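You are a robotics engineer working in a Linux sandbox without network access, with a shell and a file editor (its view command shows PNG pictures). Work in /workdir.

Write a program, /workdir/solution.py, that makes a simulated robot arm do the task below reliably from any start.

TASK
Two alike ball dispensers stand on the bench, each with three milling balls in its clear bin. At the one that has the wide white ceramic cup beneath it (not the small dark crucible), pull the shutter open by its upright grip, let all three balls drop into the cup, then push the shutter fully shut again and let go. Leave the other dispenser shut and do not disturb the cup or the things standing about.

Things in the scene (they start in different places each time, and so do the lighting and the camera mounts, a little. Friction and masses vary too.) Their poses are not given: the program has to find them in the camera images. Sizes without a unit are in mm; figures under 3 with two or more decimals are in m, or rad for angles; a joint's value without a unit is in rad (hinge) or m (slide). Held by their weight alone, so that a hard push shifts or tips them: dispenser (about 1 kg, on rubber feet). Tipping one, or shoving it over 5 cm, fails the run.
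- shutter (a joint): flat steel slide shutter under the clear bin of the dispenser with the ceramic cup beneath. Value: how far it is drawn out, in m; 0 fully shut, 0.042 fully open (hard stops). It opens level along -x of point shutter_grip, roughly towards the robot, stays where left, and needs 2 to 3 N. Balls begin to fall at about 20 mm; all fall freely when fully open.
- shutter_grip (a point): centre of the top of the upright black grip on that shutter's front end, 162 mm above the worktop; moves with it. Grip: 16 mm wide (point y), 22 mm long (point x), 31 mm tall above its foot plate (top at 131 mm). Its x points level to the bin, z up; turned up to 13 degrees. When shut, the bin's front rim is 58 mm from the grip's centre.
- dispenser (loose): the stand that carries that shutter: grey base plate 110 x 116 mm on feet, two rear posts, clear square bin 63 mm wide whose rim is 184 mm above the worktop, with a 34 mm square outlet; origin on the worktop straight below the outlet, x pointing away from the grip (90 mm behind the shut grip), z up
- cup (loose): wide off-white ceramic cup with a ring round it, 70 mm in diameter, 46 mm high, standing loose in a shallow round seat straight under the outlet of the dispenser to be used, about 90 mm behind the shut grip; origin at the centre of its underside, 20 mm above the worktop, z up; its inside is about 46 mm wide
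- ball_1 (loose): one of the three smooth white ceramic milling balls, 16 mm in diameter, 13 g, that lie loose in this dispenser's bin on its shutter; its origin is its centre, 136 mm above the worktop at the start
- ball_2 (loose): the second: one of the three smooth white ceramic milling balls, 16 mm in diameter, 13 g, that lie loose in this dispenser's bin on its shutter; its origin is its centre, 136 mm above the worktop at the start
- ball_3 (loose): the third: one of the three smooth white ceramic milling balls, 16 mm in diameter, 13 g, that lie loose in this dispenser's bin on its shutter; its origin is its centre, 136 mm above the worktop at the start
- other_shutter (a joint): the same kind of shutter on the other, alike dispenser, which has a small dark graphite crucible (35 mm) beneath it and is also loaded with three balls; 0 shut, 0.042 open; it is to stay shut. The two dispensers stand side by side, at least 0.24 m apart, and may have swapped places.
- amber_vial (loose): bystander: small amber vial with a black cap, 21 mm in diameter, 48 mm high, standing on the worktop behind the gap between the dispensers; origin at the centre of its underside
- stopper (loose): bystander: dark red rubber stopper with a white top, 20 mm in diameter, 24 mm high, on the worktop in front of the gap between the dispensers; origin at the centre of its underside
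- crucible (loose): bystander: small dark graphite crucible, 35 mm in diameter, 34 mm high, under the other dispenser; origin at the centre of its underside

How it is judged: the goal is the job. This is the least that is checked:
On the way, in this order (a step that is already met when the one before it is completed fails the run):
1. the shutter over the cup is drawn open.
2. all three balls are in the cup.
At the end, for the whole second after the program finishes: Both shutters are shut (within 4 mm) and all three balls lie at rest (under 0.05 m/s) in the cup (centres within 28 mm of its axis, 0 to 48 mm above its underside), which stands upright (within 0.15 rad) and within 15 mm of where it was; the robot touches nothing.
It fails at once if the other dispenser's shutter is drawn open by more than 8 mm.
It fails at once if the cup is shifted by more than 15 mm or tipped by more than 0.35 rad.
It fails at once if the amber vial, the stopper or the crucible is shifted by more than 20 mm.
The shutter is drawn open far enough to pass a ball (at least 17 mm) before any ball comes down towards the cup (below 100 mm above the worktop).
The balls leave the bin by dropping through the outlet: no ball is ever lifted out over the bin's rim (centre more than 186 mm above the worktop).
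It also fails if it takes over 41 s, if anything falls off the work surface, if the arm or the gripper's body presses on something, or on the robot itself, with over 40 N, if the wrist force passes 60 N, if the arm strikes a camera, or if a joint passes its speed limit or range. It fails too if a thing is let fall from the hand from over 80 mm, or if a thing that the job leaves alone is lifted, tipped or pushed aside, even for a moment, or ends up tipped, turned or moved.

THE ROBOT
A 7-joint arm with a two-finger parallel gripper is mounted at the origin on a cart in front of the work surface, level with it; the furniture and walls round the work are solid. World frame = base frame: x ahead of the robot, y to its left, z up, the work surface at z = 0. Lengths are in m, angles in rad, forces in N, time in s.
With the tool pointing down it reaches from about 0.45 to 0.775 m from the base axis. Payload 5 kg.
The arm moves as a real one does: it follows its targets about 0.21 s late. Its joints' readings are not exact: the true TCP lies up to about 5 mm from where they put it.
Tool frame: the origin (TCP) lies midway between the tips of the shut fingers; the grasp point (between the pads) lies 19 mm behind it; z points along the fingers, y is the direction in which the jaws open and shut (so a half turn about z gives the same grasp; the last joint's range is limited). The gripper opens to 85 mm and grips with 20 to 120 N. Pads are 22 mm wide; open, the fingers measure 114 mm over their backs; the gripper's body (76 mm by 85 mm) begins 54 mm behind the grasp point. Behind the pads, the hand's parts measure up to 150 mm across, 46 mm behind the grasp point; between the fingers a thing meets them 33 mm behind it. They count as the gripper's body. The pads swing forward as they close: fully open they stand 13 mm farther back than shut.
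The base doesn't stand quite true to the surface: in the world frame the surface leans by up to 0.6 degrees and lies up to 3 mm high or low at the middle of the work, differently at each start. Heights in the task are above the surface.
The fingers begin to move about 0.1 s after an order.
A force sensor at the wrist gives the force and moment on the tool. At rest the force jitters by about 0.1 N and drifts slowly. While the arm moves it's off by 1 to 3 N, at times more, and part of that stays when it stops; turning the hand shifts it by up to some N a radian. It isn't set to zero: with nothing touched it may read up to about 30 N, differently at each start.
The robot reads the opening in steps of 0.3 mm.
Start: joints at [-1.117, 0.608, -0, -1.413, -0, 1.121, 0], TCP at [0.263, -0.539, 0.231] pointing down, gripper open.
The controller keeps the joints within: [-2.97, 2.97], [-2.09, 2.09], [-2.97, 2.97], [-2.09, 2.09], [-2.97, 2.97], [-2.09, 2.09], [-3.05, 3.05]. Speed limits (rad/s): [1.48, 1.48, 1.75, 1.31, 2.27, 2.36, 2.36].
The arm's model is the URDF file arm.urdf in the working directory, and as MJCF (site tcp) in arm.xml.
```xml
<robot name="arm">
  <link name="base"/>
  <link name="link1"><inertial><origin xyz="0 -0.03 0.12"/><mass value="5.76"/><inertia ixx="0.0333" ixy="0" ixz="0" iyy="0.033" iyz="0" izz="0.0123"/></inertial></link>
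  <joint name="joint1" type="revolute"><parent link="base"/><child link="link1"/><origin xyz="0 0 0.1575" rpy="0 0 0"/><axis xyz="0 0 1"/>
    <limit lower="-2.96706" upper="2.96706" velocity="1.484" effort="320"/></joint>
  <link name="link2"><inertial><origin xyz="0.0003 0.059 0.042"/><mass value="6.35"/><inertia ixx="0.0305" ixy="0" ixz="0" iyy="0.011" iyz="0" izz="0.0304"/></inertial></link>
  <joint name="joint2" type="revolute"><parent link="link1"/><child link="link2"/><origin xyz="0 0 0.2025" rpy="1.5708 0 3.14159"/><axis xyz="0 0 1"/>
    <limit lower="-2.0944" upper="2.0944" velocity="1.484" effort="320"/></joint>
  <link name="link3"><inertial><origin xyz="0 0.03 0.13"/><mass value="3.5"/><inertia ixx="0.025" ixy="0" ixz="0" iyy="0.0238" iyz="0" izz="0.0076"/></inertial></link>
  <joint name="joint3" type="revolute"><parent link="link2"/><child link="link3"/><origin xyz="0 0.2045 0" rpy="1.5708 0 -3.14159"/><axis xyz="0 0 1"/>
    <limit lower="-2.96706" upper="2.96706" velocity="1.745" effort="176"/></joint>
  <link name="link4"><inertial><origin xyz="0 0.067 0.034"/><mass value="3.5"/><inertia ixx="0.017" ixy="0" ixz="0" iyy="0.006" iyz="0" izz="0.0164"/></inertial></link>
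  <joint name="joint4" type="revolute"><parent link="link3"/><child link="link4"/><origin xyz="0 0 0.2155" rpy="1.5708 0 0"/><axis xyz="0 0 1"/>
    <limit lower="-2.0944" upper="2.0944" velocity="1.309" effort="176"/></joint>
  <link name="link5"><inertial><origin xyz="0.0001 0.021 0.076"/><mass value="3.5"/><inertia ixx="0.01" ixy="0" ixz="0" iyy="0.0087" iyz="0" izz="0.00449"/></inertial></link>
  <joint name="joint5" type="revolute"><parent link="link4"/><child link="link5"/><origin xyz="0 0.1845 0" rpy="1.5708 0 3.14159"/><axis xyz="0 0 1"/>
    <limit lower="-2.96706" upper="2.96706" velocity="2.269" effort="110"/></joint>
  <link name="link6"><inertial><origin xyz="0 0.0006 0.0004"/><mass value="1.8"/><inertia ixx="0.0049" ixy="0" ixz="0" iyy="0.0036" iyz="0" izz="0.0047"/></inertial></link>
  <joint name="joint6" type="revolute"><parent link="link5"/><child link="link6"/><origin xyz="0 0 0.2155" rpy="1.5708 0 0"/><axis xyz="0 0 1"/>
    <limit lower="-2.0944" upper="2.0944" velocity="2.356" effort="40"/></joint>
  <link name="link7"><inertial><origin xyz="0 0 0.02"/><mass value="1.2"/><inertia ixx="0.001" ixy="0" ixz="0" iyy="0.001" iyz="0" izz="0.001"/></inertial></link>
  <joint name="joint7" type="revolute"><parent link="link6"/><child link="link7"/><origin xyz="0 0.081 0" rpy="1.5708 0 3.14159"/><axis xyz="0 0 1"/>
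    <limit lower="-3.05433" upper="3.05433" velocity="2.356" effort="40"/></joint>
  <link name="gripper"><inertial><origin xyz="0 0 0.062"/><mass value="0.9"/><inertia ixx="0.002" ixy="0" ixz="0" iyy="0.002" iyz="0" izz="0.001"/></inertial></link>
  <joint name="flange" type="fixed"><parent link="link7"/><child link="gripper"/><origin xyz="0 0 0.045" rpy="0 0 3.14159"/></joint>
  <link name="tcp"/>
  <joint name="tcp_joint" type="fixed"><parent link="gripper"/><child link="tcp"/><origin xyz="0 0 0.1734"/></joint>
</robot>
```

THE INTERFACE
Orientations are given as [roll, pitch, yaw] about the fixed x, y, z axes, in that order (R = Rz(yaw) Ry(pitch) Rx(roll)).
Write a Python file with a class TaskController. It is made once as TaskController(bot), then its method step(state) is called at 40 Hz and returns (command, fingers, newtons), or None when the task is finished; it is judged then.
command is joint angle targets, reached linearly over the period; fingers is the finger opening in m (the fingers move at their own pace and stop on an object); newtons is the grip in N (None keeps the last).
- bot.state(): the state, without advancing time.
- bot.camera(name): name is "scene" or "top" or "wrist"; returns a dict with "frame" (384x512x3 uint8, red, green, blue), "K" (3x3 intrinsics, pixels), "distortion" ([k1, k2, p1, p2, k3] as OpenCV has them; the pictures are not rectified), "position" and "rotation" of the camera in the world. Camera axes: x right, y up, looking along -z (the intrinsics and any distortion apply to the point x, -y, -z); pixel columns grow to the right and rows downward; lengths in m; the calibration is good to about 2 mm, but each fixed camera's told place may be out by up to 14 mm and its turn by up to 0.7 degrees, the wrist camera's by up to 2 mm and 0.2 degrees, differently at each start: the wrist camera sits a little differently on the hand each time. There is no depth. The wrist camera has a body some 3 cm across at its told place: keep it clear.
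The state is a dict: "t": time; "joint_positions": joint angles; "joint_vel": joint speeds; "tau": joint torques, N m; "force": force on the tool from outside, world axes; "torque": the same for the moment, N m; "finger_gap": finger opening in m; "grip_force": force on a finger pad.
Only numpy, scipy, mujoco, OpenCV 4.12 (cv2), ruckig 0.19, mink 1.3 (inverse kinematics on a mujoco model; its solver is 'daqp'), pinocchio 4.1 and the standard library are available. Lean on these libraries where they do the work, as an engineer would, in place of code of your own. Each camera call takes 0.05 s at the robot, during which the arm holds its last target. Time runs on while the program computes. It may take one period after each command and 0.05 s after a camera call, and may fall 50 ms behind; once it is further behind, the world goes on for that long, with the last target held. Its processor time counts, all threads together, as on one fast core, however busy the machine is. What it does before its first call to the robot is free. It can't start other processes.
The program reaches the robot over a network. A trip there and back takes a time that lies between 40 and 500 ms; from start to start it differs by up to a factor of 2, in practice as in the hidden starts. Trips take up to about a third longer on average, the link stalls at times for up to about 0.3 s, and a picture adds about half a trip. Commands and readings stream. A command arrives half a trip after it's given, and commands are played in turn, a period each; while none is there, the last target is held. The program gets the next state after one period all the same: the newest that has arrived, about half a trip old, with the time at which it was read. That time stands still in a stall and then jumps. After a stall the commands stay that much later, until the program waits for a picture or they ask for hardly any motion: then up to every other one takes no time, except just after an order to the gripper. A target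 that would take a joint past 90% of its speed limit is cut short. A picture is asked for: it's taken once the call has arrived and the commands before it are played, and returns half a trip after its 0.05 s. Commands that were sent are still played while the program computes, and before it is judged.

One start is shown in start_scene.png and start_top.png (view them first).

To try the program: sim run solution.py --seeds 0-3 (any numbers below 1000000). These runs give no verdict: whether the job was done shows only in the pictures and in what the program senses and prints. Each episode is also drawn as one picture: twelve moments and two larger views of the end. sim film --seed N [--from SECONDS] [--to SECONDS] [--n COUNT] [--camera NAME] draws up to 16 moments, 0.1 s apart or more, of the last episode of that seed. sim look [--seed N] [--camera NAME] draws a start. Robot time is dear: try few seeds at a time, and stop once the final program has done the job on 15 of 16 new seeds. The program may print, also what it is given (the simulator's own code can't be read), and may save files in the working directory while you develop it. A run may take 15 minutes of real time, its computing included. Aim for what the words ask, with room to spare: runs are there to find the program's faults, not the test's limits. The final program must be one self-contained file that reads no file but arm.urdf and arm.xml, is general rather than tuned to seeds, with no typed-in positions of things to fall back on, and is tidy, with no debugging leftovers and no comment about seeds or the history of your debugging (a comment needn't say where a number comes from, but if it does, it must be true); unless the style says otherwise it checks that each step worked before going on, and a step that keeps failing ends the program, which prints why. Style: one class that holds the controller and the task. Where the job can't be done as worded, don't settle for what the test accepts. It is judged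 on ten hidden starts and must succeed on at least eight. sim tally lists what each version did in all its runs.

View /workdir/start_scene.png

View /workdir/start_top.png

```bash
cd /workdir; ls -la; cat arm.xml; sim --help; nproc
```

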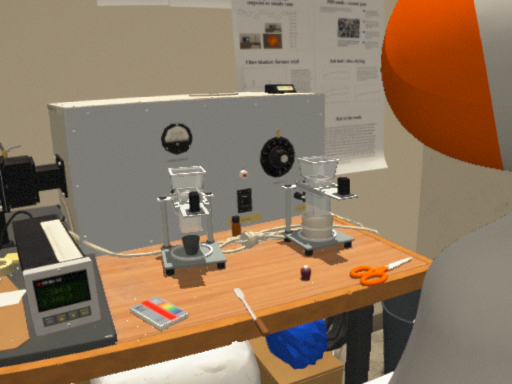

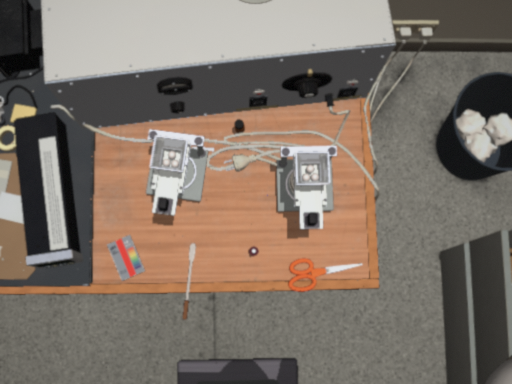

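```text
total 552
drwxr-xr-x  3 agent agent   4096 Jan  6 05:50 .
drwxr-xr-x 23 root  root    4096 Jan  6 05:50 ..
-rw-r--r--  1 agent agent   3293 Jan  1  1970 arm.urdf
-rw-r--r--  1 agent agent   2247 Jan  1  1970 arm.xml
drwxr-xr-x  2 agent agent   4096 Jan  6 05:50 pics
-rw-r--r--  1 agent agent 300939 Jan  1  1970 start_scene.png
-rw-r--r--  1 agent agent 241380 Jan  1  1970 start_top.png
<mujoco model="arm">
  <compiler angle="radian" eulerseq="XYZ"/>
  <worldbody>
    <body name="link1" pos="0 0 0.1575" euler="0 0 0">
      <joint name="joint1" axis="0 0 1" range="-2.96706 2.96706" armature="6.59"/>
      <inertial pos="0 -0.03 0.12" mass="5.76" fullinertia="0.0333 0.033 0.0123 0 0 0"/>
      <body name="link2" pos="0 0 0.2025" euler="1.5708 0 3.14159">
        <joint name="joint2" axis="0 0 1" range="-2.0944 2.0944" armature="6.58"/>
        <inertial pos="0.0003 0.059 0.042" mass="6.35" fullinertia="0.0305 0.011 0.0304 0 0 0"/>
        <body name="link3" pos="0 0.2045 0" euler="1.5708 0 -3.14159">
          <joint name="joint3" axis="0 0 1" range="-2.96706 2.96706" armature="3.12"/>
          <inertial pos="0 0.03 0.13" mass="3.5" fullinertia="0.025 0.0238 0.0076 0 0 0"/>
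          <body name="link4" pos="0 0 0.2155" euler="1.5708 0 0">
            <joint name="joint4" axis="0 0 1" range="-2.0944 2.0944" armature="3.12"/>
            <inertial pos="0 0.067 0.034" mass="3.5" fullinertia="0.017 0.006 0.0164 0 0 0"/>
            <body name="link5" pos="0 0.1845 0" euler="1.5708 0 3.14159">
              <joint name="joint5" axis="0 0 1" range="-2.96706 2.96706" armature="1.76"/>
              <inertial pos="0.0001 0.021 0.076" mass="3.5" fullinertia="0.01 0.0087 0.00449 0 0 0"/>
              <body name="link6" pos="0 0 0.2155" euler="1.5708 0 0">
                <joint name="joint6" axis="0 0 1" range="-2.0944 2.0944" armature="0.512"/>
                <inertial pos="0 0.0006 0.0004" mass="1.8" fullinertia="0.0049 0.0036 0.0047 0 0 0"/>
                <body name="link7" pos="0 0.081 0" euler="1.5708 0 3.14159">
                  <joint name="joint7" axis="0 0 1" range="-3.05433 3.05433" armature="0.504"/>
                  <inertial pos="0 0 0.02" mass="1.2" fullinertia="0.001 0.001 0.001 0 0 0"/>
                  <body name="gripper" pos="0 0 0.045" euler="0 0 3.14159">
                    <inertial pos="0 0 0.062" mass="0.9" diaginertia="0.002 0.002 0.001"/>
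                    <site name="tcp" pos="0 0 0.1734"/>
                  </body>
                </body>
              </body>
            </body>
          </body>
        </body>
      </body>
    </body>
  </worldbody>
</mujoco>usage: sim [-h] {run,look,film,tally} ...

positional arguments:
  {run,look,film,tally}

options:
  -h, --help            show this help message and exit
4
```

```bash
cd /workdir; sim run --help; sim look --help; sim film --help; ls pics; 
cat > probe.py <<'E'
import numpy as np, cv2, pickle
class TaskController:
    def __init__(s,bot):
        s.bot=bot
        st=bot.state(); print(st)
        for n in ("scene","top","wrist"):
            c=bot.camera(n); print(n,{k:v for k,v in c.items() if k!='frame'}, bot.state()['t'])
            cv2.imwrite(f"p_{n}.png",c['frame'][...,::-1])
    def step(s,st):
        return None
E
sim run probe.py --seeds 0; ls . pics
```

```text
usage: sim run [-h] [--seeds SEEDS] [--film] program

positional arguments:
  program

options:
  -h, --help     show this help message and exit
  --seeds SEEDS
  --film
usage: sim look [-h] [--seed SEED] [--camera CAMERA]

options:
  -h, --help       show this help message and exit
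  --seed SEED
  --camera CAMERA
usage: sim film [-h] [--seed SEED] [--from START] [--to STOP] [--n N]
                [--camera CAMERA]

options:
  -h, --help       show this help message and exit
  --seed SEED
  --from START
  --to STOP
  --n N
  --camera CAMERA
seed 0: ran (1.78 s)
  peaks (forces smoothed over 0.04 s; joint_speed as a share of its limit): {'wrist_N': 0.05, 'joint_speed': 0.0}
  printed:
    {'t': 0.0, 'joint_positions': array([-1.11700300e+00,  6.07798546e-01,  5.73941632e-06, -1.41319851e+00,
           -5.51406813e-08,  1.12059241e+00,  5.68802248e-06]), 'joint_vel': array([-0.00320521, -0.00169821, -0.00276204, -0.0002744 ,  0.00155542,
            0.00549866,  0.00064717]), 'tau': array([-1.29443438e-01, -5.81371952e+01, -5.01199120e-01,  2.39365293e+01,
           -6.56537230e-01, -8.01178046e-03,  8.97363565e-03]), 'force': array([ 3.06529058,  5.80216555, -9.712929  ]), 'torque': array([ 0.17934386, -0.01488662,  0.04610567]), 'grip_force': 0.0, 'finger_gap': 0.085312}
    scene {'K': array([[442.22242183,   0.        , 260.16630194],
           [  0.        , 442.22242183, 196.45135238],
           [  0.        ,   0.        ,   1.        ]]), 'distortion': array([-0.16510054,  0.        ,  0.        ,  0.        ,  0.        ]), 'position': array([-0.1892684 ,  0.30952385,  0.32007708]), 'rotation': array([ 1.32294155,  0.03573451, -2.05455032])} 0.1167
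    top {'K': array([[694.67846644,   0.        , 251.50382321],
           [  0.        , 694.67846644, 185.23894483],
           [  0.        ,   0.        ,   1.        ]]), 'distortion': array([-0.1733866,  0.       ,  0.       ,  0.       ,  0.       ]), 'position': array([ 0.30606313, -0.02356824,  1.4119584 ]), 'rotation': array([ 0.19735924,  0.00519043, -1.58118364])} 0.2667
    wrist {'K': array([[369.97406409,   0.        , 250.51123829],
           [  0.        , 369.97406409, 186.24186652],
           [  0.        ,   0.        ,   1.        ]]), 'distortion': array([-0.06216547,  0.        ,  0.        ,  0.        ,  0.        ]), 'position': array([ 0.30174536, -0.5999161 ,  0.37391061]), 'rotation': array([-2.83108370e-01,  5.90979909e-04, -2.68666406e+00])} 0.4417
1 run
.:
arm.urdf
arm.xml
p_scene.png
p_top.png
p_wrist.png
pics
probe.py
start_scene.png
start_top.png

pics:
```

View /workdir/p_wrist.png

```bash
cd /workdir; for s in 1 2 3 4 5 6; do sim look --seed $s --camera top; sim look --seed $s --camera scene; done; ls pics; sim tally
```

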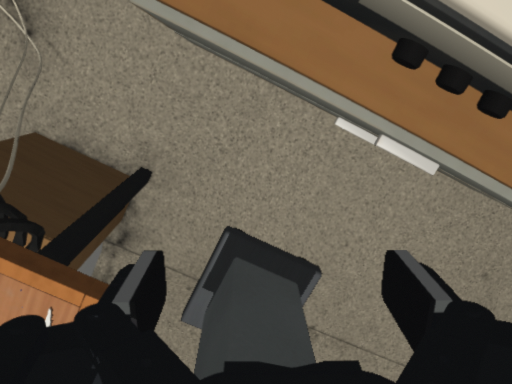

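```text
picture: /workdir/pics/look_1.png
picture: /workdir/pics/look_2.png
picture: /workdir/pics/look_3.png
picture: /workdir/pics/look_4.png
picture: /workdir/pics/look_5.png
picture: /workdir/pics/look_6.png
picture: /workdir/pics/look_7.png
picture: /workdir/pics/look_8.png
picture: /workdir/pics/look_9.png
picture: /workdir/pics/look_10.png
picture: /workdir/pics/look_11.png
picture: /workdir/pics/look_12.png
look_1.png
look_10.png
look_11.png
look_12.png
look_2.png
look_3.png
look_4.png
look_5.png
look_6.png
look_7.png
look_8.png
look_9.png
version 1, probe.py: 1 runs, on seeds 0; peak wrist force 0 N, highest fall 0 mm, largest shift of a thing to be left alone 0 mm
The program as it stands hasn't run.
```

```bash
cd /workdir; cat > mont.py <<'E'
import sys,cv2,numpy as np
out,cols,sc=sys.argv[1],int(sys.argv[2]),float(sys.argv[3])
ims=[cv2.resize(cv2.imread(f),None,fx=sc,fy=sc,interpolation=cv2.INTER_CUBIC) for f in sys.argv[4:]]
while len(ims)%cols: ims.append(ims[0]*0)
cv2.imwrite(out,np.vstack([np.hstack(ims[i:i+cols]) for i in range(0,len(ims),cols)]))
E
python3 mont.py m1.png 3 1 pics/look_{1,3,5,7,9,11}.png; python3 mont.py m2.png 3 1 pics/look_{2,4,6,8,10,12}.png; python3 -c "import cv2;print(cv2.imread('pics/look_1.png').shape)"
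```

View /workdir/m1.png

View /workdir/m2.png

```text
(384, 512, 3)
```

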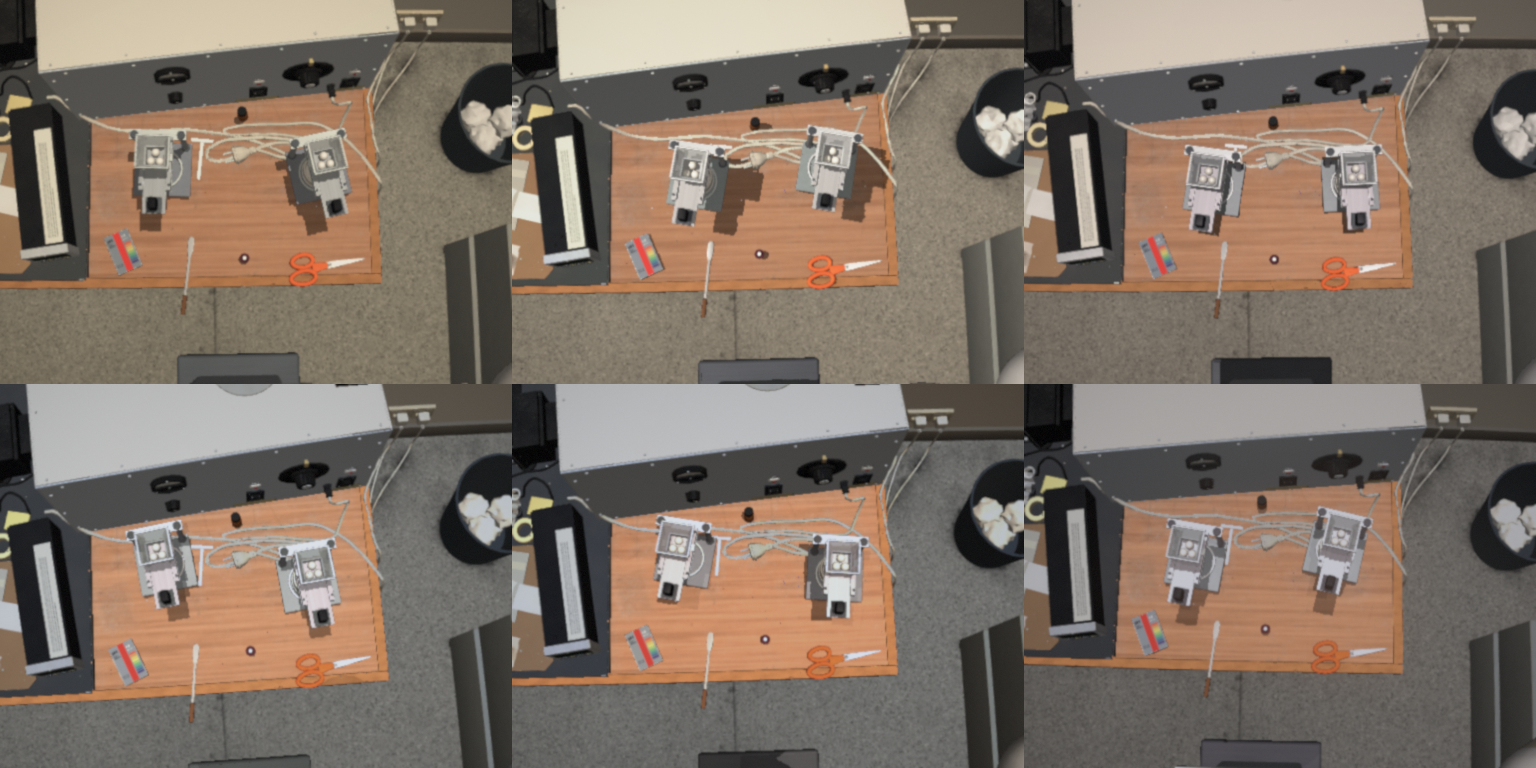

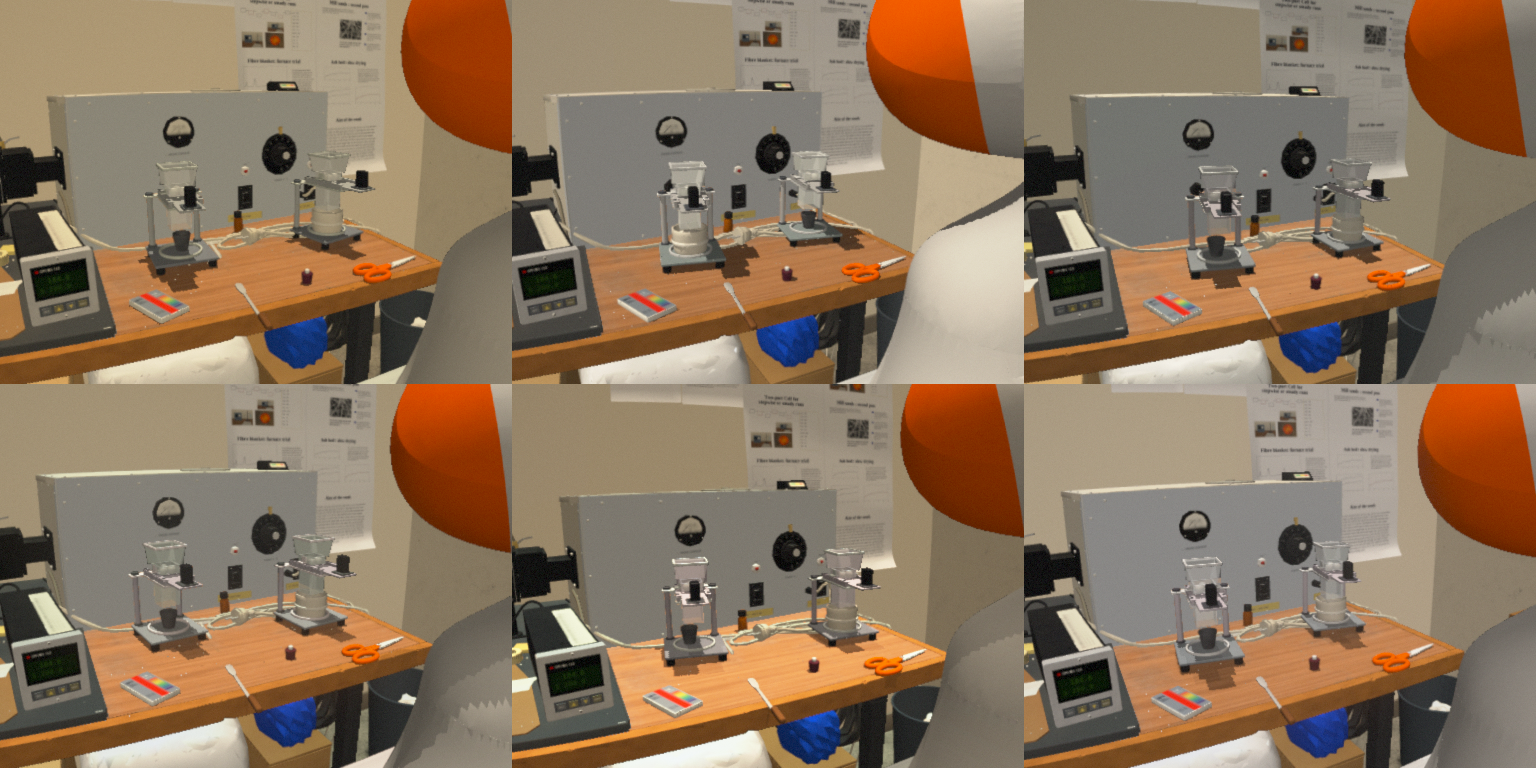

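```bash
cd /workdir; python3 - <<'E'
import cv2,numpy as np,mujoco
from scipy.spatial.transform import Rotation as R
a=cv2.imread('p_top.png')[110:250,120:360]; b=cv2.imread('p_scene.png')[145:285,140:380]
cv2.imwrite('m1.png',cv2.resize(np.vstack([a,b]),None,fx=5,fy=5,interpolation=cv2.INTER_CUBIC))
m=mujoco.MjModel.from_xml_path('arm.xml');d=mujoco.MjData(m)
d.qpos[:]=[-1.117,0.6078,0,-1.4132,0,1.12059,0];mujoco.mj_forward(m,d)
p=d.site_xpos[0];Rt=d.site_xmat[0].reshape(3,3);print(p,Rt)
Rc=R.from_euler('xyz',[-2.83108370e-01,5.90979909e-04,-2.68666406e+00]).as_matrix()
print(Rt.T@(np.array([0.30174536,-0.5999161,0.37391061])-p),Rt.T@Rc)
import sys; sys.path.insert(0,'.')
K=np.array([[694.678,0,251.5],[0,694.678,185.2],[0,0,1]]);Rc=R.from_euler('xyz',[0.19735924,0.00519043,-1.58118364]).as_matrix();c=np.array([0.30606313,-0.02356824,1.4119584])
for uv,z in (((163,205),.162),((311,218),.162),((170,157),.136),((312,172),.136),((250,285),0),((250,115),0),((200,75),.34)):
    x=cv2.undistortPoints(np.array([[uv]],float),K,np.array([-.173,0,0,0,0]))[0,0];r=Rc@[x[0],-x[1],-1];print(uv,c+r*(z-c[2])/r[2])
E
```

View /workdir/m1.png

```text
[ 0.26302329 -0.53926427  0.2313193 ] [[ 4.38382957e-01 -8.98788286e-01  1.69073538e-06]
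 [-8.98788286e-01 -4.38382957e-01  8.24616507e-07]
 [ 3.39171531e-11 -1.88111097e-06 -1.00000000e+00]]
[ 0.07148825 -0.00821449 -0.1425913 ] [[ 1.12984725e-03  9.60190982e-01  2.79342087e-01]
 [ 9.99999188e-01 -1.24942993e-03  2.50034008e-04]
 [ 5.89098765e-04  2.79341578e-01 -9.60191614e-01]]
(163, 205) [0.52094271 0.14276085 0.162     ]
(311, 218) [ 0.49395338 -0.12732867  0.162     ]
(170, 157) [0.6175172 0.1342551 0.136    ]
(312, 172) [ 0.58529737 -0.13371594  0.136     ]
(250, 285) [ 0.38272033 -0.01400218  0.        ]
(250, 115) [ 0.74022241 -0.01756969  0.        ]
(200, 75) [0.70515261 0.06205549 0.34      ]
```

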